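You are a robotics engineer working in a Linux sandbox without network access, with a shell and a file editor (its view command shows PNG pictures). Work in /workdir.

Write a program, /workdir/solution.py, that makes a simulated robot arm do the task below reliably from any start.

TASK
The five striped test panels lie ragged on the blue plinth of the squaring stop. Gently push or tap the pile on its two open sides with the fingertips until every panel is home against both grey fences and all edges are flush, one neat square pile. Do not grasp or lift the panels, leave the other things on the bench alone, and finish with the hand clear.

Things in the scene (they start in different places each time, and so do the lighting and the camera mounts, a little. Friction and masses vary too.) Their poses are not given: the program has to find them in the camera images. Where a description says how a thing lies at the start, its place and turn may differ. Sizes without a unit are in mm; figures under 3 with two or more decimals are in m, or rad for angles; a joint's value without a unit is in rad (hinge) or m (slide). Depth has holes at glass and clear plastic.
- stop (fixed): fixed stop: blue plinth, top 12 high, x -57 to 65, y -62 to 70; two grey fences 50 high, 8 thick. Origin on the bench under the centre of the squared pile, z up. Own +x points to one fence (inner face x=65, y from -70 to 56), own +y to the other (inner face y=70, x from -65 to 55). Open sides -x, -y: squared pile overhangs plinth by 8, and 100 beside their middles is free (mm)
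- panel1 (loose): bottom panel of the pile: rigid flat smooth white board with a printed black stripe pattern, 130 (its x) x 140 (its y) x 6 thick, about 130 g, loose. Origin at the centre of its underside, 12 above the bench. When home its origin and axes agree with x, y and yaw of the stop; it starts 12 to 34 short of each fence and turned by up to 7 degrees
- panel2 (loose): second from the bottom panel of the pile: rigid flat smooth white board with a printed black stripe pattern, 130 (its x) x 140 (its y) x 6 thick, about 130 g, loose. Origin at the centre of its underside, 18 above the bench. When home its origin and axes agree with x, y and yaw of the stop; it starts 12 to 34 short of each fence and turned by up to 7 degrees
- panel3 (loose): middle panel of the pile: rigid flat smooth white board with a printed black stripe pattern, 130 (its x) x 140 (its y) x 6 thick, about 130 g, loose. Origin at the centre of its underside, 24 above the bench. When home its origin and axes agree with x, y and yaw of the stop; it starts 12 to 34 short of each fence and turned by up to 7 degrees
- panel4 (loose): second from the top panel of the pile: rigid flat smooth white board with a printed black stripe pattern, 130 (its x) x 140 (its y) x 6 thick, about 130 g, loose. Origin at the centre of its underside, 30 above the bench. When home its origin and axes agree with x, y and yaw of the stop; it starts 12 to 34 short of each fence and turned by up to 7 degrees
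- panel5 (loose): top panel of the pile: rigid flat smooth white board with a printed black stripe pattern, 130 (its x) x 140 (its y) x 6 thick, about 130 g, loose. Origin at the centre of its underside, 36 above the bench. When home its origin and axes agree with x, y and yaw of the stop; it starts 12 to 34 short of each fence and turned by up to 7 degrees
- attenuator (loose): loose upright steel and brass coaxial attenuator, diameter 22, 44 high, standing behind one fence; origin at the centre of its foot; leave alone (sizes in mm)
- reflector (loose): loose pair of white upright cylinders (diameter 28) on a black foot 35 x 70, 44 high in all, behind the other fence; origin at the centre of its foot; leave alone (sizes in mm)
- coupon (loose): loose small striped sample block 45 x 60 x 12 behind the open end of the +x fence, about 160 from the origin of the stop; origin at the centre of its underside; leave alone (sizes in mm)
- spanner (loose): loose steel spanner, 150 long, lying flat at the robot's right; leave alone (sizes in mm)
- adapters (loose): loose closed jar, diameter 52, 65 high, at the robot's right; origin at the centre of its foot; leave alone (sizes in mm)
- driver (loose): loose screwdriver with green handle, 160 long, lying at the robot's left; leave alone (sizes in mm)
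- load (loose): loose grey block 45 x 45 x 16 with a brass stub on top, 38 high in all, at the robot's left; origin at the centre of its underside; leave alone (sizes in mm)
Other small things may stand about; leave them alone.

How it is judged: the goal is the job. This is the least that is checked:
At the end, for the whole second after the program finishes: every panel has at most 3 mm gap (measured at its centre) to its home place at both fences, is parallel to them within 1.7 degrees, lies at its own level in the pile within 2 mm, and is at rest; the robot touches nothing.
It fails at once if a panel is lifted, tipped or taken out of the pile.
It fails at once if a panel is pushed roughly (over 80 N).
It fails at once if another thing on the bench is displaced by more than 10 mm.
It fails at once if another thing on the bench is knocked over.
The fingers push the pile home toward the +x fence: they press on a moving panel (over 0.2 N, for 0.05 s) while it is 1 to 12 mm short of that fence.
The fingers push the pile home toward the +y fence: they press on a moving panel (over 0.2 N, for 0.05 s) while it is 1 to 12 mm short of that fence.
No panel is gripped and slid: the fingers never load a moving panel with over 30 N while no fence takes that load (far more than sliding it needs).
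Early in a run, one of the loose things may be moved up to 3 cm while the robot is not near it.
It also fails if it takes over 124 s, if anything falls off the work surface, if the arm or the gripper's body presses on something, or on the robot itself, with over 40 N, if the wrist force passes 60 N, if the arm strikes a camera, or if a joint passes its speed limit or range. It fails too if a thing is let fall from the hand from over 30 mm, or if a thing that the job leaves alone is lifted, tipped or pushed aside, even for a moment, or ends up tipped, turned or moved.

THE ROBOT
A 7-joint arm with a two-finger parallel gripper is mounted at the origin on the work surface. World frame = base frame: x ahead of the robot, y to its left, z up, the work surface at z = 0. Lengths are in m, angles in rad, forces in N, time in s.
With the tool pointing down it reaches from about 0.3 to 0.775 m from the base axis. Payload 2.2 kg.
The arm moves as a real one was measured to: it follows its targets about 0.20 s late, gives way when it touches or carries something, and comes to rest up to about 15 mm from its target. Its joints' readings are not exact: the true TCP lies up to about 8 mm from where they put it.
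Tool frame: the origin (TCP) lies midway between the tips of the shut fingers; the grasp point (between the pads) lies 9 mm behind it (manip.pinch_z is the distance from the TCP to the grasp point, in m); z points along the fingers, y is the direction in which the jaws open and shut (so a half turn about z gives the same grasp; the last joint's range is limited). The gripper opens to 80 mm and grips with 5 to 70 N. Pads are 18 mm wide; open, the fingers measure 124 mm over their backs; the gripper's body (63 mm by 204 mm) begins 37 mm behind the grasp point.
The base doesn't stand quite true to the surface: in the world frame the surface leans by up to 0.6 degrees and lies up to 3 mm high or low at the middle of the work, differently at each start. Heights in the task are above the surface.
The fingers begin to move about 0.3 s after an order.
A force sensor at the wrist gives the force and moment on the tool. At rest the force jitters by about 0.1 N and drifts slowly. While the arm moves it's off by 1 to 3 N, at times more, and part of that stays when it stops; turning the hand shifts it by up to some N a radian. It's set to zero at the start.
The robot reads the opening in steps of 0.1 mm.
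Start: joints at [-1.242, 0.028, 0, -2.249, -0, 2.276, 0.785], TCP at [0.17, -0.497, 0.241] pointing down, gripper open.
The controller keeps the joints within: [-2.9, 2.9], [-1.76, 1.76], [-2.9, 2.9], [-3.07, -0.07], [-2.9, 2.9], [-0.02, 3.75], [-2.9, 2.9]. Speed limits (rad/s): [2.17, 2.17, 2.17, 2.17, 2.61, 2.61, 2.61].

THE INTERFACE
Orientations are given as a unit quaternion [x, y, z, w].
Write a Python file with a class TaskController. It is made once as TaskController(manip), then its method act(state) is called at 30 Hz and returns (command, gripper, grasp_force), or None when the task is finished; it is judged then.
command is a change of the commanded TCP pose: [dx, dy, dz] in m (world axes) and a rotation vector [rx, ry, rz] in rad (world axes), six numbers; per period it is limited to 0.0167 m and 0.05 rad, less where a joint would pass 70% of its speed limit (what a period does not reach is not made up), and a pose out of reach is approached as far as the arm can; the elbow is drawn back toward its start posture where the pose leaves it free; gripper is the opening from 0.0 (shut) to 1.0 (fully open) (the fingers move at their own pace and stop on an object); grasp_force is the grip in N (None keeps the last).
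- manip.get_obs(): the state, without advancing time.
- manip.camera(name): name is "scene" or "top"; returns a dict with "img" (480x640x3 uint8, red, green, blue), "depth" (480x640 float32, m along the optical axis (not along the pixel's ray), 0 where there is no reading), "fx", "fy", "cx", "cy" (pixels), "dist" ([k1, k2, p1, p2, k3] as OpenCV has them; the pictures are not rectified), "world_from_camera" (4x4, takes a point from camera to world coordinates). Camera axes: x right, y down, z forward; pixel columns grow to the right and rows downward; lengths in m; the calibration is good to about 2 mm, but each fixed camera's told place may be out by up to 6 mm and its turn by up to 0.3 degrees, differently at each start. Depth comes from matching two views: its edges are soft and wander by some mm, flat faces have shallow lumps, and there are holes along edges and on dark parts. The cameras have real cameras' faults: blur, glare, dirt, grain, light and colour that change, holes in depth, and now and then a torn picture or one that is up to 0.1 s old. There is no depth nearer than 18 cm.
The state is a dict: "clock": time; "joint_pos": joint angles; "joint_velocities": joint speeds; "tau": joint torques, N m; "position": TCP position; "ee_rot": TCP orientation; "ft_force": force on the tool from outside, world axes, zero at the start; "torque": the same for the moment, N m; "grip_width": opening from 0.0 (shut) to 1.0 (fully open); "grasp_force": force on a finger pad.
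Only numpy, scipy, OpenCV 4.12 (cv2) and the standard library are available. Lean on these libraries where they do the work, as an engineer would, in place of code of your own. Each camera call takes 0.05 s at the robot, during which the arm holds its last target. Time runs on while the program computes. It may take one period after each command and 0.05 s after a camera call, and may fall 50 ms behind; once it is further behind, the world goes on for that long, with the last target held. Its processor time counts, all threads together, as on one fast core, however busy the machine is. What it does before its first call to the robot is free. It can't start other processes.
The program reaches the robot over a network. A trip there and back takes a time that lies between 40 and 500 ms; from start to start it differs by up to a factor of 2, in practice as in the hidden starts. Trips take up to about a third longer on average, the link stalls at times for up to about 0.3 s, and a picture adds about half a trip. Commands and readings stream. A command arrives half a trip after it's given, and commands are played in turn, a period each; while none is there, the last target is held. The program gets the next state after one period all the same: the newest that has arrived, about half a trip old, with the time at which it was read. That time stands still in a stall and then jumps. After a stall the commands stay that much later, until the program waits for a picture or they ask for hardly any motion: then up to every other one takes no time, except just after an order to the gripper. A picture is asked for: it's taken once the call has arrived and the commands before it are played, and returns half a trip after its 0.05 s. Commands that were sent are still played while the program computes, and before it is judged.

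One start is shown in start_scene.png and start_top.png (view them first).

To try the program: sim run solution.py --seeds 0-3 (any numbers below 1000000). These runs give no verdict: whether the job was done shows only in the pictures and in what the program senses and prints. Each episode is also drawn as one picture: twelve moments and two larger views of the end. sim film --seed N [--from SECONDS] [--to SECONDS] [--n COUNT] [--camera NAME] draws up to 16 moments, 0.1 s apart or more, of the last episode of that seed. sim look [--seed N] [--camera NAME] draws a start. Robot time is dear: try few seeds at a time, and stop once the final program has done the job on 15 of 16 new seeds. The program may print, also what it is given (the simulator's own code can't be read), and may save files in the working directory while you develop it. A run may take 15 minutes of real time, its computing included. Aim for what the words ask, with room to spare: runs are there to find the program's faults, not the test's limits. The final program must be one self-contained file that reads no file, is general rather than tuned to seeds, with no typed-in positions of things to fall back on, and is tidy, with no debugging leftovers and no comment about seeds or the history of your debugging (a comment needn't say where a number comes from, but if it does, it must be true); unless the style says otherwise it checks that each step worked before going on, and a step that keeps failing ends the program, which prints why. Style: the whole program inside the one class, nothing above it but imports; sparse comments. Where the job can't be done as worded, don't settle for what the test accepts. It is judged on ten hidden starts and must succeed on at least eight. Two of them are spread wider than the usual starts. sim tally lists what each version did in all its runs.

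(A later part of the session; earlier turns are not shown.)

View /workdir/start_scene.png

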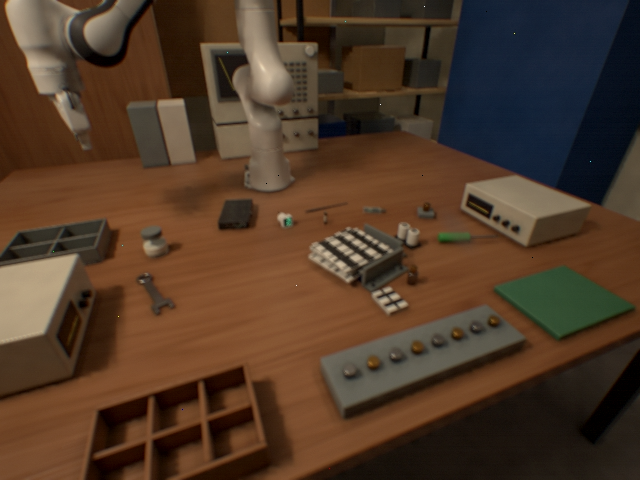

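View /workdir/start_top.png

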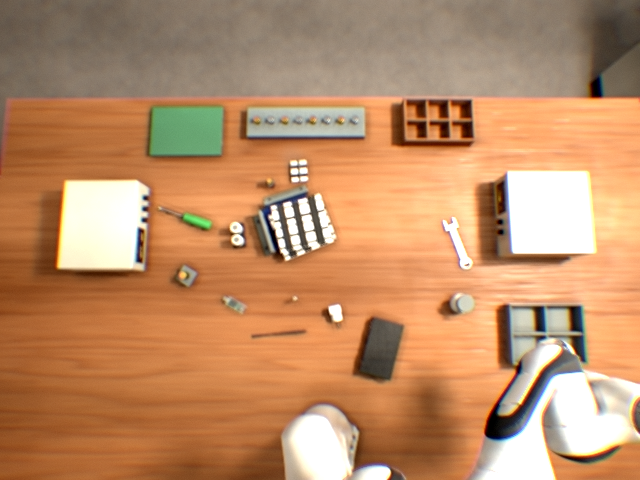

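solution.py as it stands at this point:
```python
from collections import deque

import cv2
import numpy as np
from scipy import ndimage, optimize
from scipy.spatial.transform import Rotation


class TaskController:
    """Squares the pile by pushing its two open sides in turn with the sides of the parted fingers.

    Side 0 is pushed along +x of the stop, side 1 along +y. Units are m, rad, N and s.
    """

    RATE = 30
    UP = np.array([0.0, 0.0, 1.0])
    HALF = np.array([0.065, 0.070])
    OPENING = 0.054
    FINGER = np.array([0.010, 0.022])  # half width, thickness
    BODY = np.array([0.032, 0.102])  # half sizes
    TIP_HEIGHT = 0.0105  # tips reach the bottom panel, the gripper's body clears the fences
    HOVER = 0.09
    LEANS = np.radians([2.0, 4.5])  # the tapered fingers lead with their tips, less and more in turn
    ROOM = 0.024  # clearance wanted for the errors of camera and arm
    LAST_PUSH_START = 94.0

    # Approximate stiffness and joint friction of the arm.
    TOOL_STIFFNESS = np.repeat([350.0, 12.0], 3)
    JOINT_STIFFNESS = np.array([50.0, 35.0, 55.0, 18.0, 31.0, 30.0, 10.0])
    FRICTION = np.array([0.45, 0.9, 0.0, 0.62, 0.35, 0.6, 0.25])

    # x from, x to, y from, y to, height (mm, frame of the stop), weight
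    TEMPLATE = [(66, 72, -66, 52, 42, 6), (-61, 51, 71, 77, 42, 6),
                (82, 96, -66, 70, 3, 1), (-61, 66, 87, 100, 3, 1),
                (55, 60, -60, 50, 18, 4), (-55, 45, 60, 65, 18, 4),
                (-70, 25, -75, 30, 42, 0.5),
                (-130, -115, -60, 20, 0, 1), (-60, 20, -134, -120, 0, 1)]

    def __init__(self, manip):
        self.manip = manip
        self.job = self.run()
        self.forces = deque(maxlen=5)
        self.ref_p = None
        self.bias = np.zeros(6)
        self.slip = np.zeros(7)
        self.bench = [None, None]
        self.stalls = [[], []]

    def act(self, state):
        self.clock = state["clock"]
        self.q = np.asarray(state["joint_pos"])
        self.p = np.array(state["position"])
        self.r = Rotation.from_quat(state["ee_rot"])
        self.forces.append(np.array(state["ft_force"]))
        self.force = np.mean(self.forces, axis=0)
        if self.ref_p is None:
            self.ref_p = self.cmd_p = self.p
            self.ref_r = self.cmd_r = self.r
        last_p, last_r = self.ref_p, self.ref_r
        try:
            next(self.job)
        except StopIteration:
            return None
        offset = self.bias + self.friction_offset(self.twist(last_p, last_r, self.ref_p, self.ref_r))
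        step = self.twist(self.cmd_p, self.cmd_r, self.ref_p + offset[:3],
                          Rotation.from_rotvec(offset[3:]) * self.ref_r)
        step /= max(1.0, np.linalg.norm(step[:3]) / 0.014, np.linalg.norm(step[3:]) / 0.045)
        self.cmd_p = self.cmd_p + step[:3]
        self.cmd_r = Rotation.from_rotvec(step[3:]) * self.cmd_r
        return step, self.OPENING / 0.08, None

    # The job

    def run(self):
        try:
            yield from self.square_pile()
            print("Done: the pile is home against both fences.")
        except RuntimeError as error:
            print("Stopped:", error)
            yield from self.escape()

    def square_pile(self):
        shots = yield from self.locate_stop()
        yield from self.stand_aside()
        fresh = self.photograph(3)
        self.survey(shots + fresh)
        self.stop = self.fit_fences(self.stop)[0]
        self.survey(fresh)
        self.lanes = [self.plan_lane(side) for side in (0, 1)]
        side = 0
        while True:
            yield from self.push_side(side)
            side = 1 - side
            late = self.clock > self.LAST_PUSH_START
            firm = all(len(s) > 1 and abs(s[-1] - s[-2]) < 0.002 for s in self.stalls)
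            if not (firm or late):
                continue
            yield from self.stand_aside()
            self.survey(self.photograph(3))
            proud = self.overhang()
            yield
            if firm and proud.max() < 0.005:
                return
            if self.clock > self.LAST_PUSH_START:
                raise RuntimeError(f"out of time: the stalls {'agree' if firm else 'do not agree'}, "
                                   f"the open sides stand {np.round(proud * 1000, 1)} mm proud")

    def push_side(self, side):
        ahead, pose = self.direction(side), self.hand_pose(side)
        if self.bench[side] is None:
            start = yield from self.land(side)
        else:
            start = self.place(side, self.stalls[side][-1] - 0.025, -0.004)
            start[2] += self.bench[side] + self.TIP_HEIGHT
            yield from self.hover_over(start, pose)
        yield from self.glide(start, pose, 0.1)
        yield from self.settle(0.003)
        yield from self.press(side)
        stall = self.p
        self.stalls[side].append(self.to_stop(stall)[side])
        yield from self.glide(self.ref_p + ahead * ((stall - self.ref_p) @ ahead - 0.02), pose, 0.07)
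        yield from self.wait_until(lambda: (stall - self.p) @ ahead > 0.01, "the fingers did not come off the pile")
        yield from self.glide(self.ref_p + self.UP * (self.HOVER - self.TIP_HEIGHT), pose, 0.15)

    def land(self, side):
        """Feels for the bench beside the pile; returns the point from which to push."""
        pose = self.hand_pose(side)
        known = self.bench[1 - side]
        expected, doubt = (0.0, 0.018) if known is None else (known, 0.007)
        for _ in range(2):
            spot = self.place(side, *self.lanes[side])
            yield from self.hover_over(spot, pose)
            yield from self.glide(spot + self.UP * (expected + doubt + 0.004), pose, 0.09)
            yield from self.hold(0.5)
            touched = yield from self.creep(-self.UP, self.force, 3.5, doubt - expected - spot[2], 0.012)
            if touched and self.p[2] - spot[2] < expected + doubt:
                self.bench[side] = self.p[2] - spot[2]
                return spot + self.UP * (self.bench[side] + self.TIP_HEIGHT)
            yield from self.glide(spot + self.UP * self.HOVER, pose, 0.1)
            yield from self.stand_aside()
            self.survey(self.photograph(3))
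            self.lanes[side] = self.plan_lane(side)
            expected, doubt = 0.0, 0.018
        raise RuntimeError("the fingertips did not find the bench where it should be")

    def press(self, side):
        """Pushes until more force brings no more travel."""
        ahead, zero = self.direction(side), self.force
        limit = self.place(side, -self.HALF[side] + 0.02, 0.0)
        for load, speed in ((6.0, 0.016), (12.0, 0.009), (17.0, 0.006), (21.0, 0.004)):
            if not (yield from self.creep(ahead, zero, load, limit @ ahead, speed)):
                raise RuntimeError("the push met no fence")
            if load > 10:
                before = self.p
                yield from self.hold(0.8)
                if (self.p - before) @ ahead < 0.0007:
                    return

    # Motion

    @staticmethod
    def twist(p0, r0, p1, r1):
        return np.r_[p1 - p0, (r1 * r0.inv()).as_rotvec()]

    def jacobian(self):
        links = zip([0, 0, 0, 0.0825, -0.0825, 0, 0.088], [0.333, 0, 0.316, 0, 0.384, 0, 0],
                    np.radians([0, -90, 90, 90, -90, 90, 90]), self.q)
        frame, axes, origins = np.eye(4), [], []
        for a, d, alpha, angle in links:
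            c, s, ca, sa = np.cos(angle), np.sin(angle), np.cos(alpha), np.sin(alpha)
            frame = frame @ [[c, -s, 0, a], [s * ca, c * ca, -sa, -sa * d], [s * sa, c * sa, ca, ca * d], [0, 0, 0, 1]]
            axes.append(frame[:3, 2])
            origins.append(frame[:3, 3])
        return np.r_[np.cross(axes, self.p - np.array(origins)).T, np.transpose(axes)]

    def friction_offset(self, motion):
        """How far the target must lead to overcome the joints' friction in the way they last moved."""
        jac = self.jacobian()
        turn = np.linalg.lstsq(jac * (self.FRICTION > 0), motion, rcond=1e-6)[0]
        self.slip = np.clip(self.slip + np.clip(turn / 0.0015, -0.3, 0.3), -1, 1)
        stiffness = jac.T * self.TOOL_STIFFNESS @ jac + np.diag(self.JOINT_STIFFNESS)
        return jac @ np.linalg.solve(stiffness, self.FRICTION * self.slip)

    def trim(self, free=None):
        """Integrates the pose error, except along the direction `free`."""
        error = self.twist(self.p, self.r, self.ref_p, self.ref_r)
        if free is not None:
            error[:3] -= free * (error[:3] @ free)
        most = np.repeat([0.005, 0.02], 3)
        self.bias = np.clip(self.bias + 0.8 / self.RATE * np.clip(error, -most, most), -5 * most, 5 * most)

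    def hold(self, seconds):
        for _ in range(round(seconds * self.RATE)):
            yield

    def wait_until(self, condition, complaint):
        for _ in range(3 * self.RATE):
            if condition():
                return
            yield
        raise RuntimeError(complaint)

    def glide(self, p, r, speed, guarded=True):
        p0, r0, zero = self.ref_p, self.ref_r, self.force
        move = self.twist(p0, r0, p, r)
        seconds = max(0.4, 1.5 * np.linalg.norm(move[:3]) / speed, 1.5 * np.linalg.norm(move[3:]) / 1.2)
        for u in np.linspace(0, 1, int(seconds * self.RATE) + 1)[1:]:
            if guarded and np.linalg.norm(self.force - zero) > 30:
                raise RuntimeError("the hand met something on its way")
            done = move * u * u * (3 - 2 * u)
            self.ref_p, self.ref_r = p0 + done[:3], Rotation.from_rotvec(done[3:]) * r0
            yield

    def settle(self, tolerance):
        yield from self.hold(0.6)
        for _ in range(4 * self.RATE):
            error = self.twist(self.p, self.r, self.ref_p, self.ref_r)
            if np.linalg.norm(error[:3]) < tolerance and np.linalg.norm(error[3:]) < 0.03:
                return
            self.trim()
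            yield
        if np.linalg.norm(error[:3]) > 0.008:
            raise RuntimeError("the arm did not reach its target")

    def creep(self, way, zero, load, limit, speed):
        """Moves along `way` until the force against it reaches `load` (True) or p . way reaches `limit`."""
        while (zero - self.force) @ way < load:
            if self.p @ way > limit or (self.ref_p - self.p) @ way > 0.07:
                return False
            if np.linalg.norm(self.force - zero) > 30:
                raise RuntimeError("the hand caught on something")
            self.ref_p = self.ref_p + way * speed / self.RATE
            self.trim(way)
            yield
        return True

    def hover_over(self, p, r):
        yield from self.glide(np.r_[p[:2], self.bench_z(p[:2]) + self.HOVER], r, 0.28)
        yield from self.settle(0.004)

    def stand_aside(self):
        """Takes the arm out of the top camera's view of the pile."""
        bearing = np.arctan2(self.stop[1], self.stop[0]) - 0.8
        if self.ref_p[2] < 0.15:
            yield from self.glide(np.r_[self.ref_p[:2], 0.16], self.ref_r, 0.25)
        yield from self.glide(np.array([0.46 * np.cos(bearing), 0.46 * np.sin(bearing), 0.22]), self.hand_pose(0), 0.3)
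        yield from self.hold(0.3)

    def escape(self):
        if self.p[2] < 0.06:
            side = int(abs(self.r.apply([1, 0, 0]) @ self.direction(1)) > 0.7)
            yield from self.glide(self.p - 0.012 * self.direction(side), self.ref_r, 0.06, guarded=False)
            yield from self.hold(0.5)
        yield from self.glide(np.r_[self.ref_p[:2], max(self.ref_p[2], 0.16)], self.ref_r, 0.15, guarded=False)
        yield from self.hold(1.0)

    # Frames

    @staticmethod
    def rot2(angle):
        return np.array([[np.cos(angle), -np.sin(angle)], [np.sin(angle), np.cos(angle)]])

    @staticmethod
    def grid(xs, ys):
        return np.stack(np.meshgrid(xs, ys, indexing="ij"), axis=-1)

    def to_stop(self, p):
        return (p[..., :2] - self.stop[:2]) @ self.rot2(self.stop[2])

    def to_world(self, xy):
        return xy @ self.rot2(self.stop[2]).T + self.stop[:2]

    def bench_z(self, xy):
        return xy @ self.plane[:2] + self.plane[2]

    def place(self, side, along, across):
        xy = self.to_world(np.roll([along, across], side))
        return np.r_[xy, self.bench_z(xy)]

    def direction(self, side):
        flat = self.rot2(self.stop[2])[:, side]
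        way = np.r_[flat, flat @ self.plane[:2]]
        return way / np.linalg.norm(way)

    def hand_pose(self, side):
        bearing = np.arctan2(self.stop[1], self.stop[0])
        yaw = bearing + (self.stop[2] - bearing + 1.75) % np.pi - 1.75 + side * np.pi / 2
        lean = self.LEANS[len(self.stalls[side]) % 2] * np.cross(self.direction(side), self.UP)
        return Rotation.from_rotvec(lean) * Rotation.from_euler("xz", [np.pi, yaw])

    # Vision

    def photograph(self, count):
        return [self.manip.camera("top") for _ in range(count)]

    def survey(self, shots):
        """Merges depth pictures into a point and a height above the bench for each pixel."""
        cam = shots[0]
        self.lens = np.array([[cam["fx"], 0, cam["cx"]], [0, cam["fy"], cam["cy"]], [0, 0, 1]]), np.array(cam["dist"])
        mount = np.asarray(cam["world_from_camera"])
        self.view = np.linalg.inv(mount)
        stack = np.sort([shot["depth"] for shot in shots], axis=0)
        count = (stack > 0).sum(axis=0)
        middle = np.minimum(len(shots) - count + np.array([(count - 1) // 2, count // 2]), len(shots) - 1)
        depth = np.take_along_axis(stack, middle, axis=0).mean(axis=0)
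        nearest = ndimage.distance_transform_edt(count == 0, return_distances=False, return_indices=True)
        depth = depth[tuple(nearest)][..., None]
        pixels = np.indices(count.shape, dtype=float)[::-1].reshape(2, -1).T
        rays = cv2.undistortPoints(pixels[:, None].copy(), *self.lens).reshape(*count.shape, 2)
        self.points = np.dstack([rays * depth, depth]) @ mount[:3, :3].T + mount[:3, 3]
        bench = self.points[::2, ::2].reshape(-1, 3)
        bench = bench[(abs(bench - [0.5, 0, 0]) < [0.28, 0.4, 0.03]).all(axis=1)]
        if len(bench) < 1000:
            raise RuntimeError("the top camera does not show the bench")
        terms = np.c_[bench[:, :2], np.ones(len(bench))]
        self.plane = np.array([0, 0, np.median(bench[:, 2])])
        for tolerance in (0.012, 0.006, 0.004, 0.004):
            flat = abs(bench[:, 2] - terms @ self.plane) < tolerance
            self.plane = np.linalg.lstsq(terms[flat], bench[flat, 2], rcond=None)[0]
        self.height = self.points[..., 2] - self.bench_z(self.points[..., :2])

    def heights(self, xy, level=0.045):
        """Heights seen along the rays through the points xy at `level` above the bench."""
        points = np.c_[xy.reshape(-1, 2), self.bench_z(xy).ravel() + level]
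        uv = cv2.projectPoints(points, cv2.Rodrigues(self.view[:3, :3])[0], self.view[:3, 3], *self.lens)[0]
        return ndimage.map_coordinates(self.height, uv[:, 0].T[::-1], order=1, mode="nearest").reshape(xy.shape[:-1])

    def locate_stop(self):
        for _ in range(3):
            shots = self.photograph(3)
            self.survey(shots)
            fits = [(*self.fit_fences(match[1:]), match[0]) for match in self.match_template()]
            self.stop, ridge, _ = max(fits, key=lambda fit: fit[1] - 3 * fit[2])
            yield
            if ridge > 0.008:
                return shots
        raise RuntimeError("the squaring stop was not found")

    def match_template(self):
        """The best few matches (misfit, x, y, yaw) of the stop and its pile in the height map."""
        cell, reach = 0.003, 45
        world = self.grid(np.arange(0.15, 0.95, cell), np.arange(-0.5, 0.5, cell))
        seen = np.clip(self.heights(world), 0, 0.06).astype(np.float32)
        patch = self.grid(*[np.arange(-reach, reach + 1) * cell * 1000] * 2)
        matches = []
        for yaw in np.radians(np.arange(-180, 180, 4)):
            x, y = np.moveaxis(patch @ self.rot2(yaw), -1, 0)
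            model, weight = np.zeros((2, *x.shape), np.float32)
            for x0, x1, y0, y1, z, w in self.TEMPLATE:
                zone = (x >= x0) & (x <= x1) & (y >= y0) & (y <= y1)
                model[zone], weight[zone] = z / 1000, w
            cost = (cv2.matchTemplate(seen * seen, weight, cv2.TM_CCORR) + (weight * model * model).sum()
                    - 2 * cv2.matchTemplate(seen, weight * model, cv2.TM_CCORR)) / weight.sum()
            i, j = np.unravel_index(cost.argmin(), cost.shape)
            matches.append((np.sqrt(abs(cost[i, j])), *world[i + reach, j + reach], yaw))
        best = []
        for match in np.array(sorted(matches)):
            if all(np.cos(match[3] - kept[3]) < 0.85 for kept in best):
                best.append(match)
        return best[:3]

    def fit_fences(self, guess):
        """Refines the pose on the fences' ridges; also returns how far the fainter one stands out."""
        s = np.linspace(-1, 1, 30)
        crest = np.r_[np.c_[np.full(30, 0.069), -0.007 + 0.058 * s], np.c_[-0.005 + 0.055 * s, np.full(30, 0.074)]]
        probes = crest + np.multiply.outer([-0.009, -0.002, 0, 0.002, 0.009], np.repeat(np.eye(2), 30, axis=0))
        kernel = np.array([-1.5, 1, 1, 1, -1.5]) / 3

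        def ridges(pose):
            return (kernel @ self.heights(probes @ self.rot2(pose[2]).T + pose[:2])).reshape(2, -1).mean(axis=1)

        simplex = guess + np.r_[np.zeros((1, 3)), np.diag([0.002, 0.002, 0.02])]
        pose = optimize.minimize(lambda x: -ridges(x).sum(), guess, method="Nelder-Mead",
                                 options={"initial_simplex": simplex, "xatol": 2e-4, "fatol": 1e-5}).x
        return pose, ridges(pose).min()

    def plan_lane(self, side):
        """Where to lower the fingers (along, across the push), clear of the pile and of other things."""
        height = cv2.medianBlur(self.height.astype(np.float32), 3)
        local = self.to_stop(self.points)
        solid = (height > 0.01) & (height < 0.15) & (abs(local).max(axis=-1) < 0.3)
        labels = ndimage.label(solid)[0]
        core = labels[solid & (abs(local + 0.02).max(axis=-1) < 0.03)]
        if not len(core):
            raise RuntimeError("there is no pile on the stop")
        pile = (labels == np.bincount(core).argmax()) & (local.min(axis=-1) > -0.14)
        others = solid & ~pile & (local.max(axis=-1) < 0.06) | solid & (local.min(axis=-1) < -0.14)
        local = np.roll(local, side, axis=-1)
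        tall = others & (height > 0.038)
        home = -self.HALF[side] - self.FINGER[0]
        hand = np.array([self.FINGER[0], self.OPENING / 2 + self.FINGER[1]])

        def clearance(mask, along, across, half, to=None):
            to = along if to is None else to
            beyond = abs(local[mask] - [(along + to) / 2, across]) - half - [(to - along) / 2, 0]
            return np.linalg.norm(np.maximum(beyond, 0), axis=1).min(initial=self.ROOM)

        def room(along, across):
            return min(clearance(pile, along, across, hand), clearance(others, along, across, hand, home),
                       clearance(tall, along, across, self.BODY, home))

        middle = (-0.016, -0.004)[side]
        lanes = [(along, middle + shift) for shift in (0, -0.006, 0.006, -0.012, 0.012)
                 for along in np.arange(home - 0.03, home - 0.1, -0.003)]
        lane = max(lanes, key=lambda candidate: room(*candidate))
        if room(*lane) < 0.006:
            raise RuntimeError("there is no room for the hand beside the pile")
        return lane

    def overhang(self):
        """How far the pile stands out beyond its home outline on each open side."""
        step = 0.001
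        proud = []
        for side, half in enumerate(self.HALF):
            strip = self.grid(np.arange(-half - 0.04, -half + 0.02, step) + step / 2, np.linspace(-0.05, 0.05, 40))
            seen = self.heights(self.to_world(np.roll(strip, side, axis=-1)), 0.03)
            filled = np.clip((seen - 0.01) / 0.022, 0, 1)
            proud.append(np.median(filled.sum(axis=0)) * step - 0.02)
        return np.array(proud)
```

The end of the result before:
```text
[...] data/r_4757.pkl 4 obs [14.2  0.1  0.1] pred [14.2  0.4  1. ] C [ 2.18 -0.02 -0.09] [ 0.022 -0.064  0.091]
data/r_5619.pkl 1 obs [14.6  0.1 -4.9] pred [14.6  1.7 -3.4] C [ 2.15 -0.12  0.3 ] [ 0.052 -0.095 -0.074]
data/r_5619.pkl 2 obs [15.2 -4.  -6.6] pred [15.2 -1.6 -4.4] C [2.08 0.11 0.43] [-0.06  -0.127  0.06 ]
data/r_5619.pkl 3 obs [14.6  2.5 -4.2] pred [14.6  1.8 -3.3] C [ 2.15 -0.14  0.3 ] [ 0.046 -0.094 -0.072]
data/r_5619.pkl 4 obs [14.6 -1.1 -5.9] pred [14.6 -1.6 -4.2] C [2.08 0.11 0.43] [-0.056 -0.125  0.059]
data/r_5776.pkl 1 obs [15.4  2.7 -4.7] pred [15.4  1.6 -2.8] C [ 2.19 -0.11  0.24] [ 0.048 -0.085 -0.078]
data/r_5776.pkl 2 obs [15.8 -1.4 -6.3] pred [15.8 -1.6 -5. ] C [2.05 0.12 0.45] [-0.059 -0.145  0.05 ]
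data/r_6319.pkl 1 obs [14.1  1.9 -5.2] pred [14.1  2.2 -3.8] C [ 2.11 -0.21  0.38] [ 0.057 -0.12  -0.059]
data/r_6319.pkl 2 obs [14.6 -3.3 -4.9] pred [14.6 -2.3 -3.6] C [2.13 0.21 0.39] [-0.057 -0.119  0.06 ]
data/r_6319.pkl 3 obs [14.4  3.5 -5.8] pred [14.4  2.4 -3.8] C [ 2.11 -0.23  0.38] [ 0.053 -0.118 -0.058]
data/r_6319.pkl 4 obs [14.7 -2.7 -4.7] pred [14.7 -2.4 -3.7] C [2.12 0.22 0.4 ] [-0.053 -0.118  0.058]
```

```bash
cd /workdir; python3 - <<'E'
s=open('solution.py').read()
def rep(a,b):
    global s
    assert s.count(a)==1,a; s=s.replace(a,b)
rep("np.radians([2.0, 4.5])","np.radians([1.5, 3.5])")
rep("        self.bench = [None","        self.pushing = None\n        self.bench = [None")
rep("self.bias + self.friction_offset(","self.bias + self.lead(")
rep('''    def friction_offset(self, motion):
        """How far the target must lead to overcome the joints' friction in the way they last moved."""
''','''    def lead(self, motion):
        """Offset of the target that overcomes the joints' friction and keeps the force of a push level."""
''')
rep('''        return jac @ np.linalg.solve(stiffness, self.FRICTION * self.slip)
''','''        give = jac @ np.linalg.inv(stiffness)
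        offset = give @ (self.FRICTION * self.slip)
        if self.pushing is not None:
            ahead, zero = self.pushing
            per_newton = give @ jac[:3].T @ ahead
            along = per_newton[:3] @ ahead
            load = min((zero - self.force) @ ahead, (self.ref_p - self.p) @ ahead / along)
            offset += max(load, 0.0) * (per_newton - np.r_[along * ahead, 0, 0, 0])
        return offset
''')
rep('''        limit = self.place(side, -self.HALF[side] + 0.02, 0.0)
''','''        self.pushing = ahead, zero
        limit = self.place(side, -self.HALF[side] + 0.02, 0.0)
''')
rep('''come off the pile")
''','''come off the pile")
        self.pushing = None
''')
rep('''    def escape(self):
''','''    def escape(self):
        self.pushing = None
''')
open('solution.py','w').write(s)
w=open('wrap.txt').read()
w=w.replace("'dz_load %.1f'%np.ptp(h[F>5]),","'dz_load %.1f'%np.ptp(h[F>5]),'Fz %.1f..%.1f'%(min(l[7][2]-z[2] for l in L),max(l[7][2]-z[2] for l in L)),")
open('wrap.txt','w').write(w)
E
cat solution.py wrap.txt > dev.py; rm data/r_*; sim run dev.py --seeds 3,6,7,8 || sim run dev.py --seeds 6-9
```

```text
seed 3: ran (71.32 s, 1.44 s of it while the program computed)
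  peaks (forces smoothed over 0.04 s; joint_speed as a share of its limit): {'wrist_N': 17.18, 'joint_speed': 0.53}
  printed:
    side 0 t 15.6-23.2 off 4.7 free 33.7 slide 29.8 F 15.2 Fslide 8.5 h 10.0..12.0 near 10.2..10.5 dz_load 0.3 Fz -0.3..9.3 rot [-0.2  0.3] bench -1.2
    side 1 t 32.7-39.9 off 3.4 free 34.3 slide 29.9 F 14.2 Fslide 3.2 h 9.1..10.7 near 10.5..10.7 dz_load 0.1 Fz 0.0..1.3 rot [-0.3  0.3] bench -0.1
    side 0 t 46.4-51.2 off 6.0 free 22.6 slide 2.1 F 14.2 Fslide 0.3 h 10.3..11.8 near 10.3..11.8 dz_load 0.3 Fz -0.3..6.4 rot [-0.5  0.2] bench -1.2
    side 1 t 58.5-63.3 off 3.7 free 22.8 slide 1.0 F 14.5 Fslide 0.2 h 9.5..10.6 near 9.5..10.6 dz_load 0.0 Fz -2.1..0.9 rot [-0.3  0.2] bench -0.1
    proud [2.3 4. ]
    Done: the pile is home against both fences.
    stop [ 475.7 -122.4  -14.6] lanes [[-0.135, -0.016], [-0.14, -0.004]]
seed 6: ran (76.33 s, 1.32 s of it while the program computed)
  peaks (forces smoothed over 0.04 s; joint_speed as a share of its limit): {'wrist_N': 19.15, 'joint_speed': 0.56}
  printed:
    side 0 t 15.3-25.5 off 3.3 free 33.1 slide 33.2 F 18.6 Fslide 10.7 h 8.9..11.8 near 10.9..11.1 dz_load 0.2 Fz -0.5..3.7 rot [-0.4  0.1] bench 5.1
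    side 1 t 37.1-44.6 off 7.0 free 30.2 slide 36.5 F 14.8 Fslide 5.4 h 10.4..11.6 near 10.6..10.8 dz_load 0.1 Fz -0.3..2.6 rot [-0.4  0.2] bench 4.6
    side 0 t 51.1-55.8 off 4.3 free 24.9 slide 1.5 F 14.0 Fslide 0.4 h 8.3..12.0 near 8.5..11.6 dz_load 0.2 Fz -0.7..3.4 rot [-0.8  0.5] bench 5.1
    side 1 t 63.3-67.9 off 7.7 free 25.0 slide 0.9 F 14.7 Fslide 0.4 h 10.0..12.0 near 10.6..12.0 dz_load 0.0 Fz -0.0..3.5 rot [-0.5  0.2] bench 4.6
    proud [ 3.5 -1.6]
    Done: the pile is home against both fences.
    stop [583.7  60.2 -31.4] lanes [[-0.138, -0.016], [-0.14, -0.004]]
seed 7: ran (71.3 s, 1.38 s of it while the program computed)
  peaks (forces smoothed over 0.04 s; joint_speed as a share of its limit): {'wrist_N': 16.78, 'joint_speed': 0.55}
  printed:
    side 0 t 15.7-23.1 off 4.6 free 41.1 slide 26.6 F 14.6 Fslide 5.7 h 8.8..12.1 near 10.9..11.1 dz_load 0.2 Fz -0.3..2.6 rot [-0.3 -0.3] bench 1.1
    side 1 t 33.2-40.5 off 8.2 free 43.9 slide 22.9 F 14.4 Fslide 3.1 h 9.3..11.1 near 10.5..10.9 dz_load 0.2 Fz -0.4..4.0 rot [-0.5 -0.2] bench 0.2
    side 0 t 47.1-51.8 off 5.7 free 25.4 slide 1.8 F 15.3 Fslide 1.2 h 8.2..11.3 near 9.9..11.3 dz_load 0.0 Fz 0.0..4.1 rot [-0.6 -0.3] bench 1.1
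    side 1 t 58.6-63.5 off 9.7 free 26.0 slide 2.3 F 14.7 Fslide 1.0 h 8.6..11.7 near 9.9..11.7 dz_load 0.2 Fz -0.2..2.5 rot [-0.5 -0.6] bench 0.2
    proud [ 1.4 -0.5]
    Done: the pile is home against both fences.
    stop [599.9  95.2 -41.9] lanes [[-0.138, -0.016], [-0.14, -0.004]]
seed 8: ran (75.88 s, 1.31 s of it while the program computed)
  peaks (forces smoothed over 0.04 s; joint_speed as a share of its limit): {'wrist_N': 15.91, 'joint_speed': 0.64}
  printed:
    side 0 t 17.5-24.7 off 4.2 free 31.9 slide 27.1 F 13.2 Fslide 3.1 h 8.0..16.4 near 8.0..16.1 dz_load 0.1 Fz -0.4..10.3 rot [-1.2  0.5] bench 4.1
    side 1 t 35.8-42.8 off 1.9 free 44.4 slide 22.3 F 14.7 Fslide 3.2 h 9.7..10.7 near 10.6..10.7 dz_load 0.0 Fz -0.3..0.6 rot [-0.1  0.2] bench 4.8
    side 0 t 49.4-53.9 off 5.5 free 24.5 slide 1.2 F 13.8 Fslide 0.1 h 10.0..12.1 near 10.0..10.9 dz_load 0.2 Fz -0.1..8.6 rot [-0.8  0.4] bench 4.1
    side 1 t 62.5-67.3 off 2.2 free 22.0 slide 1.0 F 14.1 Fslide 0.2 h 8.9..12.0 near 8.9..12.0 dz_load 0.1 Fz -2.0..0.5 rot [-0.4  0.3] bench 4.8
    proud [1.8 2.8]
    Done: the pile is home against both fences.
    stop [458.8  45.    2.1] lanes [[-0.132, -0.016], [-0.143, -0.004]]
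seed 3 drawn, picture: /workdir/pics/film_17_3.png
seed 6 drawn, picture: /workdir/pics/film_17_6.png
seed 7 drawn, picture: /workdir/pics/film_17_7.png
seed 8 drawn, picture: /workdir/pics/film_17_8.png
4 run
```

```bash
cd /workdir; cat > tr.py <<'E'
import pickle,sys,glob,numpy as np
np.set_printoptions(suppress=True,linewidth=200)
d=pickle.load(open(glob.glob('data/r_%s*.pkl'%sys.argv[1])[0],'rb')); t0,t1=map(float,sys.argv[2:4])
y=d['stop'][2]; M=np.array([[np.cos(y),-np.sin(y),0],[np.sin(y),np.cos(y),0],[0,0,1]])
for i,l in enumerate(d['log']):
    if t0<l[1]<t1 and i%7==0: print('%-18s %.1f'%l[:2],((l[2]-np.r_[d['stop'][:2],0])@M*1e3).round(1),'ref',((l[3]-l[2])@M*1e3).round(1),'bias',(l[6][:3]@M*1e3).round(1),'ff',((l[4]-l[3]-l[6][:3])@M*1e3).round(1),'F',(l[7]@M).round(1),np.round(l[8][2],2),l[9][[1,3,5]].round(3))
E
python3 tr.py 458 12 27; python3 tr.py 583 18.5 26.5
```

```text
land/hold          12.1 [-130.3  -19.5   69.4] ref [ -1.7   3.5 -48.5] bias [ 5.2 -1.   2.6] ff [ 3.2  1.1 -2.7] F [5.8 0.3 0.4] -0.05 [ 0.009 -2.95   2.988]
land/hold          12.3 [-128.5  -21.6   45.9] ref [ -3.5   5.6 -25. ] bias [ 5.2 -1.   2.6] ff [ 3.1  0.8 -3.3] F [5.3 0.5 0.7] -0.06 [ 0.135 -2.907  3.059]
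land/creep         12.5 [-129.1  -18.8   29.1] ref [ -2.9   2.8 -10.2] bias [ 4.8 -0.5  2.6] ff [ 3.   0.5 -3.6] F [ 5.7 -0.2  0.1] -0.07 [ 0.21  -2.878  3.103]
land/creep         12.8 [-128.2  -16.9   22.4] ref [-3.8  0.9 -6.3] bias [ 4.2 -0.2  2.6] ff [ 2.9  0.5 -3.8] F [ 5.3  0.4 -0.1] -0.06 [ 0.24  -2.864  3.118]
land/creep         13.0 [-127.5  -17.8   22.2] ref [-4.5  1.8 -8.9] bias [3.4 0.1 2.6] ff [ 2.9  0.5 -3.8] F [ 5.6  0.3 -0.1] -0.06 [ 0.242 -2.863  3.121]
land/creep         13.2 [-127.4  -18.2   21.6] ref [ -4.6   2.2 -11.1] bias [2.5 0.4 2.6] ff [ 2.9  0.4 -3.8] F [ 5.6  0.4 -0. ] -0.06 [ 0.244 -2.863  3.127]
land/creep         13.5 [-128.4  -17.6   19. ] ref [ -3.6   1.6 -11.3] bias [1.8 0.8 2.6] ff [ 2.9  0.4 -3.9] F [5.3 0.1 0.1] -0.05 [ 0.254 -2.863  3.141]
land/creep         13.7 [-129.3  -17.2   16.5] ref [ -2.7   1.2 -11.6] bias [1.2 1.  2.6] ff [ 2.8  0.2 -3.9] F [5.5 0.4 0.4] -0.06 [ 0.264 -2.863  3.154]
land/creep         13.9 [-130.1  -16.2   13.3] ref [ -1.9   0.2 -11.2] bias [0.8 1.2 2.6] ff [ 2.8 -1.  -4. ] F [5.5 0.7 0.3] -0.06 [ 0.278 -2.863  3.171]
land/creep         14.1 [-130.6  -15.6   11.5] ref [ -1.4  -0.4 -12.2] bias [0.5 1.1 2.6] ff [ 2.8 -1.1 -4. ] F [ 5.   0.8 -0.1] -0.07 [ 0.285 -2.863  3.18 ]
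land/creep         14.4 [-131.6  -14.5    8.1] ref [ -0.4  -1.5 -11.6] bias [0.3 0.9 2.6] ff [-0.6  0.2  0.8] F [5.6 0.4 0.3] -0.07 [ 0.3   -2.863  3.195]
land/creep         14.7 [-132.6  -14.6    4.7] ref [  0.6  -1.4 -11. ] bias [0.4 0.6 2.6] ff [-2.2  1.  -0.4] F [5.5 0.4 0.2] -0.06 [ 0.312 -2.861  3.199]
push_side/glide    14.8 [-132.4  -14.7    3. ] ref [  0.4  -1.3 -11.2] bias [0.5 0.4 2.6] ff [-1.4  0.7 -1.8] F [ 3.7 -0.1  4.3] 0.08 [ 0.319 -2.858  3.199]
push_side/glide    15.1 [-132.1  -14.7    3.1] ref [ 0.1 -1.3  4.6] bias [0.5 0.4 2.6] ff [ 2.  -0.9  2.6] F [ 2.9 -0.1  5.5] -0.01 [ 0.319 -2.861  3.207]
settle/hold        15.3 [-132.1  -14.3    2.9] ref [ 0.1 -1.7 10.6] bias [0.5 0.4 2.6] ff [ 2.  -0.8  2.6] F [ 5.1 -0.   2.1] -0.03 [ 0.325 -2.867  3.234]
settle/hold        15.6 [-132.   -14.4    2.6] ref [ 0.  -1.6 10.9] bias [0.5 0.4 2.6] ff [ 2.  -0.8  2.6] F [ 2.6 -0.3 11. ] -0.03 [ 0.329 -2.873  3.256]
settle/hold        15.8 [-132.2  -14.3    3.1] ref [ 0.2 -1.7 10.4] bias [0.5 0.4 2.6] ff [ 2.  -0.8  2.6] F [4.3 0.3 3.2] -0.07 [ 0.325 -2.873  3.245]
push_side/settle   16.0 [-129.4  -13.     9.8] ref [-2.6 -3.   3.7] bias [ 0.3 -0.1  3.4] ff [ 2.  -0.9  2.7] F [ 5.5  0.  -0.5] -0.06 [ 0.292 -2.872  3.202]
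push_side/settle   16.3 [-126.6  -14.7   14.2] ref [-5.4 -1.3 -0.7] bias [-0.6 -0.4  3.4] ff [ 1.9 -0.9  2.7] F [5.2 0.  0.2] -0.05 [ 0.275 -2.872  3.187]
push_side/settle   16.5 [-126.5  -14.5   14.1] ref [-5.5 -1.5 -0.6] bias [-1.5 -0.7  3.3] ff [ 1.9 -0.9  2.7] F [5.  0.2 0.1] -0.06 [ 0.275 -2.872  3.186]
push_side/settle   16.7 [-126.5  -14.7   14. ] ref [-5.5 -1.3 -0.6] bias [-2.5 -0.9  3.2] ff [ 1.9 -0.9  2.7] F [5.1 0.2 0.1] -0.06 [ 0.275 -2.872  3.185]
push_side/settle   16.9 [-126.8  -14.9   14. ] ref [-5.2 -1.1 -0.6] bias [-3.4 -1.2  3.1] ff [ 1.9 -0.9  2.7] F [5.2 0.3 0.1] -0.06 [ 0.274 -2.873  3.183]
push_side/settle   17.2 [-127.8  -15.3   14. ] ref [-4.2 -0.7 -0.6] bias [-4.3 -1.3  3. ] ff [ 1.9 -0.9  2.7] F [5.3 0.5 0.3] -0.07 [ 0.273 -2.875  3.182]
push_side/settle   17.4 [-128.8  -15.6   13.9] ref [-3.2 -0.4 -0.5] bias [-4.9 -1.4  2.9] ff [ 1.9 -0.9  2.7] F [5.5 0.5 0.1] -0.05 [ 0.272 -2.878  3.182]
press/creep        17.6 [-129.5  -15.8   13.9] ref [ 0.1 -0.2 -0.4] bias [-5.1 -1.5  2.8] ff [ 2.7 -0.9 -2.3] F [5.1 0.3 0.1] -0.06 [ 0.271 -2.879  3.182]
press/creep        17.9 [-130.7  -16.    13.8] ref [ 5.1  0.  -0.3] bias [-5.1 -1.5  2.8] ff [ 2.9 -0.9 -3.9] F [ 5.2  0.4 -0.1] -0.06 [ 0.27  -2.882  3.182]
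press/creep        18.1 [-131.5  -16.2   13.7] ref [ 9.6  0.2 -0.2] bias [-5.1 -1.5  2.7] ff [ 2.9 -0.9 -4. ] F [5.4 0.3 0.1] -0.06 [ 0.27  -2.884  3.182]
press/creep        18.4 [-131.7  -16.2   13.6] ref [13.6  0.2 -0.2] bias [-5.1 -1.4  2.7] ff [ 2.9 -0.8 -4. ] F [ 5.5  0.3 -0. ] -0.07 [ 0.269 -2.885  3.181]
press/creep        18.6 [-131.6  -16.2   13.6] ref [17.2  0.2 -0.1] bias [-5.1 -1.4  2.7] ff [ 2.9 -0.8 -4. ] F [5.5 0.2 0. ] -0.07 [ 0.269 -2.885  3.18 ]
press/creep        18.8 [-128.5  -16.3   14.1] ref [17.8  0.3 -0.7] bias [-5.1 -1.3  2.6] ff [ 2.9 -0.8 -4. ] F [ 5.6  0.3 -0.1] -0.06 [ 0.269 -2.877  3.172]
press/creep        19.1 [-124.8  -16.4   14.7] ref [17.8  0.4 -1.3] bias [-5.1 -1.3  2.4] ff [ 0.3 -0.1 -0.2] F [5.  0.3 0.3] -0.07 [ 0.27  -2.869  3.165]
press/creep        19.3 [-120.7  -16.4   14.8] ref [17.5  0.4 -1.4] bias [-5.1 -1.2  2.2] ff [-3.   0.7  4.1] F [5.1 0.2 0.2] -0.06 [ 0.273 -2.859  3.158]
press/creep        19.5 [-118.2  -16.4   14.7] ref [18.8  0.4 -1.4] bias [-5.1 -1.1  1.9] ff [-3.   0.7  3.9] F [5.4 0.4 0.6] -0.06 [ 0.276 -2.853  3.154]
press/creep        19.8 [-114.1  -16.2   14.9] ref [18.3  0.2 -1.5] bias [-5.1 -1.   1.7] ff [-3.   0.6  4. ] F [5.1 0.7 0.4] -0.06 [ 0.279 -2.843  3.15 ]
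press/creep        20.0 [-113.9  -15.4   14.9] ref [21.9 -0.6 -1.6] bias [-5.1 -1.1  1.4] ff [-3.   0.6  4.1] F [5.  0.4 0.2] -0.05 [ 0.279 -2.843  3.15 ]
press/creep        20.2 [-113.   -15.2   15.2] ref [24.7 -0.8 -1.9] bias [-5.1 -1.2  1.1] ff [-3.   0.6  4.2] F [ 4.9  0.5 -0. ] -0.06 [ 0.279 -2.842  3.15 ]
press/creep        20.4 [-109.8  -15.1   16.1] ref [25.3 -0.9 -2.8] bias [-5.1 -1.4  0.7] ff [-2.9  0.6  3.6] F [ 5.2 -0.2  0.4] -0.05 [ 0.279 -2.837  3.15 ]
press/creep        20.5 [-107.9  -15.1   16.7] ref [27.1 -0.9 -3.4] bias [-5.1 -1.5  0.1] ff [-1.2  0.4  2.3] F [ 4.7  0.2 -0.3] -0.06 [ 0.279 -2.834  3.15 ]
press/creep        20.9 [-101.4  -15.6   18.6] ref [24.3 -0.4 -5.3] bias [-5.1 -1.6 -0.8] ff [ 2.8  0.1 -1.3] F [5.1 0.5 0.2] -0.06 [ 0.279 -2.824  3.15 ]
press/creep        21.1 [-99.  -16.2  19.2] ref [25.7  0.2 -6. ] bias [-5.1 -1.6 -1.8] ff [ 3.3 -0.1 -3.4] F [4.4 0.5 0.1] -0.09 [ 0.279 -2.82   3.148]
press/creep        21.4 [-96.1 -17.7  19.1] ref [26.5  1.7 -5.8] bias [-5.1 -1.4 -2.7] ff [ 3.3 -0.1 -3. ] F [3.6 0.3 0.9] -0.06 [ 0.282 -2.81   3.137]
press/creep        21.6 [-89.2 -19.2  17.3] ref [23.3  3.2 -4. ] bias [-5.1 -1.  -3.6] ff [ 3.3 -0.  -2.7] F [3.2 0.3 1.4] -0.05 [ 0.295 -2.782  3.109]
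press/creep        21.8 [-85.3 -19.2  15. ] ref [23.2  3.2 -1.8] bias [-5.1 -0.4 -4.1] ff [ 3.3  0.  -2.6] F [2.9 0.1 2.1] -0.06 [ 0.307 -2.763  3.091]
press/creep        22.1 [-80.1 -18.5  11.6] ref [21.7  2.5  1.6] bias [-5.1  0.1 -4. ] ff [ 3.3  0.1 -2.4] F [ 2.6 -0.1  2.6] -0.06 [ 0.325 -2.74   3.078]
press/creep        22.3 [-76.9 -18.2  11.3] ref [22.2  2.2  1.9] bias [-5.1  0.5 -3.6] ff [ 3.3  0.1 -2.2] F [ 2.4 -0.3  3. ] -0.08 [ 0.329 -2.73   3.07 ]
press/creep        22.5 [-74.3 -18.   11.2] ref [23.4  2.   2. ] bias [-5.1  0.9 -3.3] ff [ 3.3  0.1 -2.4] F [2.7 0.4 2.8] -0.07 [ 0.332 -2.722  3.066]
press/creep        22.8 [-71.1 -17.4  10.9] ref [23.9  1.4  2.3] bias [-5.1  1.2 -2.8] ff [ 3.3  0.2 -1.6] F [ 1.3 -0.   3.5] 0.01 [ 0.337 -2.712  3.059]
press/creep        23.0 [-71.1 -17.4  10.8] ref [26.7  1.4  2.4] bias [-5.1  1.4 -2.4] ff [ 3.3  0.1 -0.4] F [-1.  -0.2  6.1] -0.02 [ 0.337 -2.712  3.057]
press/creep        23.2 [-70.9 -17.5  10.7] ref [28.6  1.5  2.4] bias [-5.1  1.7 -1.9] ff [3.3 0.1 1.2] F [-4.1 -0.2  9.4] 0.03 [ 0.337 -2.71   3.053]
press/creep        23.5 [-70.7 -17.5  10.8] ref [30.5  1.5  2.4] bias [-5.1  2.  -1.4] ff [3.3 0.1 1.9] F [-5.4 -0.4  9.5] 0.14 [ 0.337 -2.709  3.051]
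press/creep        23.7 [-70.5 -17.5  10.8] ref [32.4  1.5  2.3] bias [-5.1  2.3 -1. ] ff [3.3 0.1 2.2] F [-6.1 -0.6  6.7] 0.14 [ 0.337 -2.709  3.051]
press/hold         23.9 [-70.4 -17.5  10.8] ref [33.8  1.5  2.3] bias [-5.1  2.5 -0.6] ff [3.3 0.1 2.6] F [-6.8 -0.8  6.7] 0.16 [ 0.337 -2.709  3.051]
press/hold         24.2 [-70.4 -17.5  10.8] ref [33.8  1.5  2.3] bias [-5.1  2.5 -0.6] ff [3.3 0.1 2.8] F [-7.1 -1.2  5.6] 0.2 [ 0.337 -2.709  3.051]
press/hold         24.4 [-70.3 -17.4  10.8] ref [33.7  1.4  2.3] bias [-5.1  2.5 -0.6] ff [3.3 0.1 3. ] F [-7.4 -1.4  4.2] 0.24 [ 0.337 -2.709  3.051]
press/hold         24.7 [-70.3 -17.4  10.8] ref [33.7  1.4  2.3] bias [-5.1  2.5 -0.6] ff [3.3 0.2 3.1] F [-7.8 -1.6  3.4] 0.26 [ 0.337 -2.709  3.051]
push_side/glide    24.9 [-70.2 -17.3  10.8] ref [29.2  1.3  2.3] bias [-5.1  2.5 -0.6] ff [-2.4  0.1  9.3] F [-7.9 -1.7  2.6] 0.28 [ 0.337 -2.709  3.051]
push_side/glide    25.1 [-70.2 -17.3  10.8] ref [16.1  1.3  2.4] bias [-5.1  2.5 -0.6] ff [-3.3 -0.4  7.7] F [-7.8 -1.9  2. ] 0.28 [ 0.337 -2.709  3.051]
push_side/glide    25.4 [-70.2 -17.3  10.8] ref [-0.3  1.3  2.4] bias [-5.1  2.5 -0.6] ff [-3.3 -0.4  3.8] F [-8.  -2.   1.8] 0.29 [ 0.337 -2.709  3.051]
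push_side/glide    25.5 [-70.2 -17.1  10.9] ref [-14.2   1.1   2.4] bias [-5.1  2.5 -0.6] ff [-3.3 -0.4  3.8] F [-7.5 -1.7  0.2] 0.36 [ 0.337 -2.709  3.052]
push_side/glide    25.8 [-70.1 -15.   11.6] ref [-20.1  -1.    1.7] bias [-5.1  2.5 -0.6] ff [-3.3 -0.3  3.8] F [-1.3 -0.9 -1.2] 0.14 [ 0.337 -2.726  3.097]
push_side/wait_until 26.1 [-71.5 -14.7  11.5] ref [-18.8  -1.3   1.9] bias [-5.1  2.5 -0.6] ff [-3.3 -0.4  3.9] F [5.4 0.1 0.1] -0.06 [ 0.337 -2.732  3.109]
push_side/glide    26.3 [-82.3 -13.9   9.5] ref [-7.9 -2.1  5.5] bias [-5.1  2.5 -0.6] ff [-3.2 -0.2  4. ] F [ 5.6  0.1 -0. ] -0.06 [ 0.332 -2.759  3.125]
push_side/glide    26.5 [-94.5 -13.3   9.4] ref [ 4.3 -2.7 30.9] bias [-5.1  2.5 -0.6] ff [-3.1  0.   4.3] F [5.6 0.4 0.2] -0.06 [ 0.32  -2.794  3.146]
push_side/glide    26.8 [-96.9 -13.5  10.6] ref [ 6.7 -2.5 64.6] bias [-5.1  2.5 -0.6] ff [-3.   0.   4.3] F [5.2 0.3 0.1] -0.06 [ 0.312 -2.803  3.149]
push_side/glide    27.0 [-96.7 -13.5  11. ] ref [ 6.5 -2.5 81.8] bias [-5.1  2.5 -0.6] ff [-3.1  0.   4.3] F [5.1 0.3 0. ] -0.06 [ 0.311 -2.803  3.149]
press/creep        18.7 [-97.7 -15.1  17.3] ref [15.7 -0.9 -0.5] bias [-0.1 -0.6  1.4] ff [ 3.5  1.3 -2.7] F [-3.4 -0.7  0.7] -0.02 [ 0.472 -2.367  2.857]
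press/creep        18.9 [-94.4 -15.4  17.3] ref [16.2 -0.6 -0.6] bias [-0.1 -0.7  1.3] ff [ 3.5  1.2 -2.5] F [-3.8 -1.1  0.5] -0.03 [ 0.475 -2.361  2.855]
press/creep        19.2 [-91.8 -15.6  17.3] ref [17.2 -0.4 -0.6] bias [-0.1 -0.8  1.2] ff [ 3.5  1.1 -2.2] F [-4.5 -1.   0.7] -0.04 [ 0.478 -2.354  2.851]
press/creep        19.4 [-88.4 -15.8  17.3] ref [17.6 -0.2 -0.6] bias [-0.1 -0.9  1.1] ff [ 3.5  1.2 -2.3] F [-4.1 -0.8  0.8] -0.03 [ 0.482 -2.346  2.847]
press/creep        19.6 [-84.8 -16.   17.3] ref [17.8 -0.  -0.6] bias [-0.1 -0.9  1. ] ff [ 3.5  1.1 -2.2] F [-4.4 -1.1  1.2] -0.02 [ 0.486 -2.337  2.842]
press/creep        19.9 [-82.2 -16.1  17.3] ref [18.9  0.1 -0.6] bias [-0.1 -0.9  0.9] ff [ 3.5  1.1 -2.1] F [-4.6 -1.1  1.1] -0.01 [ 0.489 -2.331  2.839]
press/creep        20.1 [-79.2 -16.2  17.3] ref [19.6  0.2 -0.6] bias [-0.1 -0.9  0.8] ff [ 3.5  1.  -1.8] F [-5.2 -0.8  1.4] -0.04 [ 0.493 -2.323  2.835]
press/creep        20.3 [-78.2 -16.3  17.3] ref [22.3  0.3 -0.6] bias [-0.1 -0.8  0.7] ff [ 3.5  0.6 -0.6] F [-7.9  0.   2.8] -0.08 [ 0.494 -2.319  2.828]
press/creep        20.6 [-77.8 -16.2  17.3] ref [24.1  0.2 -0.6] bias [-0.1 -0.8  0.6] ff [3.5 0.4 0.1] F [-9.5 -0.8  2.7] -0.13 [ 0.495 -2.315  2.822]
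press/creep        20.8 [-77.  -15.8  17.2] ref [25.3 -0.2 -0.6] bias [-0.1 -0.8  0.5] ff [3.5 0.3 0.5] F [-10.4  -1.    2.8] -0.15 [ 0.497 -2.31   2.817]
press/creep        21.0 [-76.4 -15.6  17.2] ref [26.9 -0.4 -0.6] bias [-0.1 -0.8  0.4] ff [3.5 0.1 1.3] F [-12.2  -1.2   3.2] -0.13 [ 0.498 -2.308  2.814]
press/creep        21.2 [-75.5 -15.5  17.2] ref [28.  -0.5 -0.6] bias [-0.1 -0.9  0.4] ff [3.5 0.2 1. ] F [-11.4  -0.8   1.7] -0.1 [ 0.5   -2.306  2.814]
press/creep        21.5 [-74.3 -15.2  17.2] ref [28.9 -0.8 -0.6] bias [-0.1 -1.   0.3] ff [ 3.5 -0.   1.6] F [-12.7  -0.8   3.2] -0.13 [ 0.501 -2.303  2.814]
press/creep        21.7 [-74.2 -15.2  17.2] ref [30.9 -0.8 -0.6] bias [-0.1 -1.2  0.2] ff [ 3.5 -0.1  1.9] F [-13.4  -0.7   3.2] -0.12 [ 0.501 -2.303  2.814]
press/creep        21.9 [-74.1 -15.2  17.3] ref [33.  -0.8 -0.7] bias [-0.1 -1.3  0.1] ff [ 3.5 -0.2  2.1] F [-14.   -0.6   3. ] -0.13 [ 0.501 -2.303  2.814]
press/hold         22.1 [-73.4 -15.6  17.3] ref [32.3 -0.4 -0.7] bias [-0.1 -1.3  0.1] ff [ 3.5 -0.3  2.3] F [-14.3  -0.8   2.6] -0.14 [ 0.502 -2.302  2.814]
press/hold         22.4 [-73.3 -15.7  17.3] ref [32.1 -0.3 -0.7] bias [-0.1 -1.3  0.1] ff [ 3.5 -0.5  2.9] F [-15.8  -0.5   2.8] -0.16 [ 0.502 -2.302  2.814]
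press/hold         22.7 [-72.5 -16.   17.3] ref [31.4 -0.  -0.7] bias [-0.1 -1.3  0.1] ff [ 3.5 -0.5  3.1] F [-16.1  -0.6   2.4] -0.16 [ 0.502 -2.301  2.814]
press/creep        22.9 [-71.6 -16.4  17.3] ref [31.3  0.4 -0.7] bias [-0.1 -1.3  0. ] ff [ 3.5 -0.7  3.6] F [-17.4  -0.5   3.6] -0.15 [ 0.503 -2.3    2.814]
press/creep        23.1 [-71.6 -16.4  17.3] ref [32.7  0.4 -0.7] bias [-0.1 -1.2 -0.1] ff [ 3.5 -0.7  3.7] F [-17.4  -0.5   3.6] -0.15 [ 0.503 -2.3    2.814]
press/creep        23.4 [-71.7 -16.4  17.3] ref [34.1  0.4 -0.7] bias [-0.1 -1.1 -0.2] ff [ 3.5 -0.7  3.6] F [-17.3  -0.6   3.6] -0.14 [ 0.503 -2.3    2.814]
press/creep        23.6 [-71.6 -16.4  17.3] ref [35.5  0.4 -0.7] bias [-0.1 -1.1 -0.3] ff [ 3.5 -0.7  3.6] F [-17.3  -0.6   3.7] -0.14 [ 0.503 -2.3    2.814]
press/creep        23.8 [-71.6 -16.4  17.3] ref [36.9  0.4 -0.7] bias [-0.1 -1.  -0.4] ff [ 3.5 -0.7  3.7] F [-17.5  -0.7   3.7] -0.15 [ 0.503 -2.3    2.814]
press/creep        24.1 [-71.6 -16.4  17.3] ref [38.2  0.4 -0.8] bias [-0.1 -0.9 -0.5] ff [ 3.5 -0.7  3.8] F [-17.7  -0.9   3.5] -0.09 [ 0.503 -2.299  2.814]
press/creep        24.2 [-71.5 -16.4  17.3] ref [39.5  0.4 -0.8] bias [-0.1 -0.9 -0.6] ff [ 3.5 -0.7  3.8] F [-17.7  -0.8   2.5] -0.07 [ 0.503 -2.299  2.814]
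press/creep        24.6 [-71.4 -16.4  17.3] ref [40.9  0.4 -0.8] bias [-0.1 -0.8 -0.7] ff [ 3.5 -0.9  4.2] F [-18.6  -1.    2.8] -0.04 [ 0.503 -2.299  2.814]
press/hold         24.8 [-71.4 -16.4  17.3] ref [41.8  0.4 -0.8] bias [-0.1 -0.8 -0.8] ff [ 3.5 -1.   4.5] F [-19.3  -1.1   3.1] -0.11 [ 0.503 -2.299  2.814]
press/hold         25.0 [-71.3 -16.4  17.4] ref [41.7  0.4 -0.8] bias [-0.1 -0.8 -0.8] ff [ 3.5 -1.   4.8] F [-19.9  -1.3   3.6] -0.08 [ 0.503 -2.299  2.814]
press/hold         25.2 [-71.3 -16.4  17.4] ref [41.7  0.4 -0.8] bias [-0.1 -0.8 -0.8] ff [ 3.5 -1.1  5. ] F [-20.4  -1.2   3.6] -0.07 [ 0.503 -2.299  2.814]
press/hold         25.5 [-71.2 -16.4  17.4] ref [41.7  0.4 -0.8] bias [-0.1 -0.8 -0.8] ff [ 3.5 -1.1  5.1] F [-20.7  -1.3   3.6] -0.07 [ 0.503 -2.299  2.814]
push_side/glide    25.7 [-71.2 -16.4  17.4] ref [37.8  0.4 -0.8] bias [-0.1 -0.8 -0.8] ff [-2.3 -3.4 10.1] F [-20.8  -1.2   3.6] -0.07 [ 0.503 -2.299  2.814]
push_side/glide    25.9 [-71.1 -16.4  17.4] ref [25.5  0.4 -0.7] bias [-0.1 -0.8 -0.8] ff [-3.5 -3.   8.7] F [-20.6  -1.1   3.2] 0.06 [ 0.503 -2.299  2.814]
push_side/glide    26.2 [-71.1 -16.3  17.3] ref [ 9.5  0.3 -0.6] bias [-0.1 -0.8 -0.8] ff [-3.5 -2.   5.2] F [-20.7  -1.4   3.2] 0.01 [ 0.503 -2.301  2.82 ]
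push_side/glide    26.4 [-71.  -16.   16.9] ref [-6.4  0.  -0.1] bias [-0.1 -0.8 -0.8] ff [-3.5 -1.4  3.2] F [-17.   -0.7   4.2] -0.15 [ 0.503 -2.312  2.849]
```

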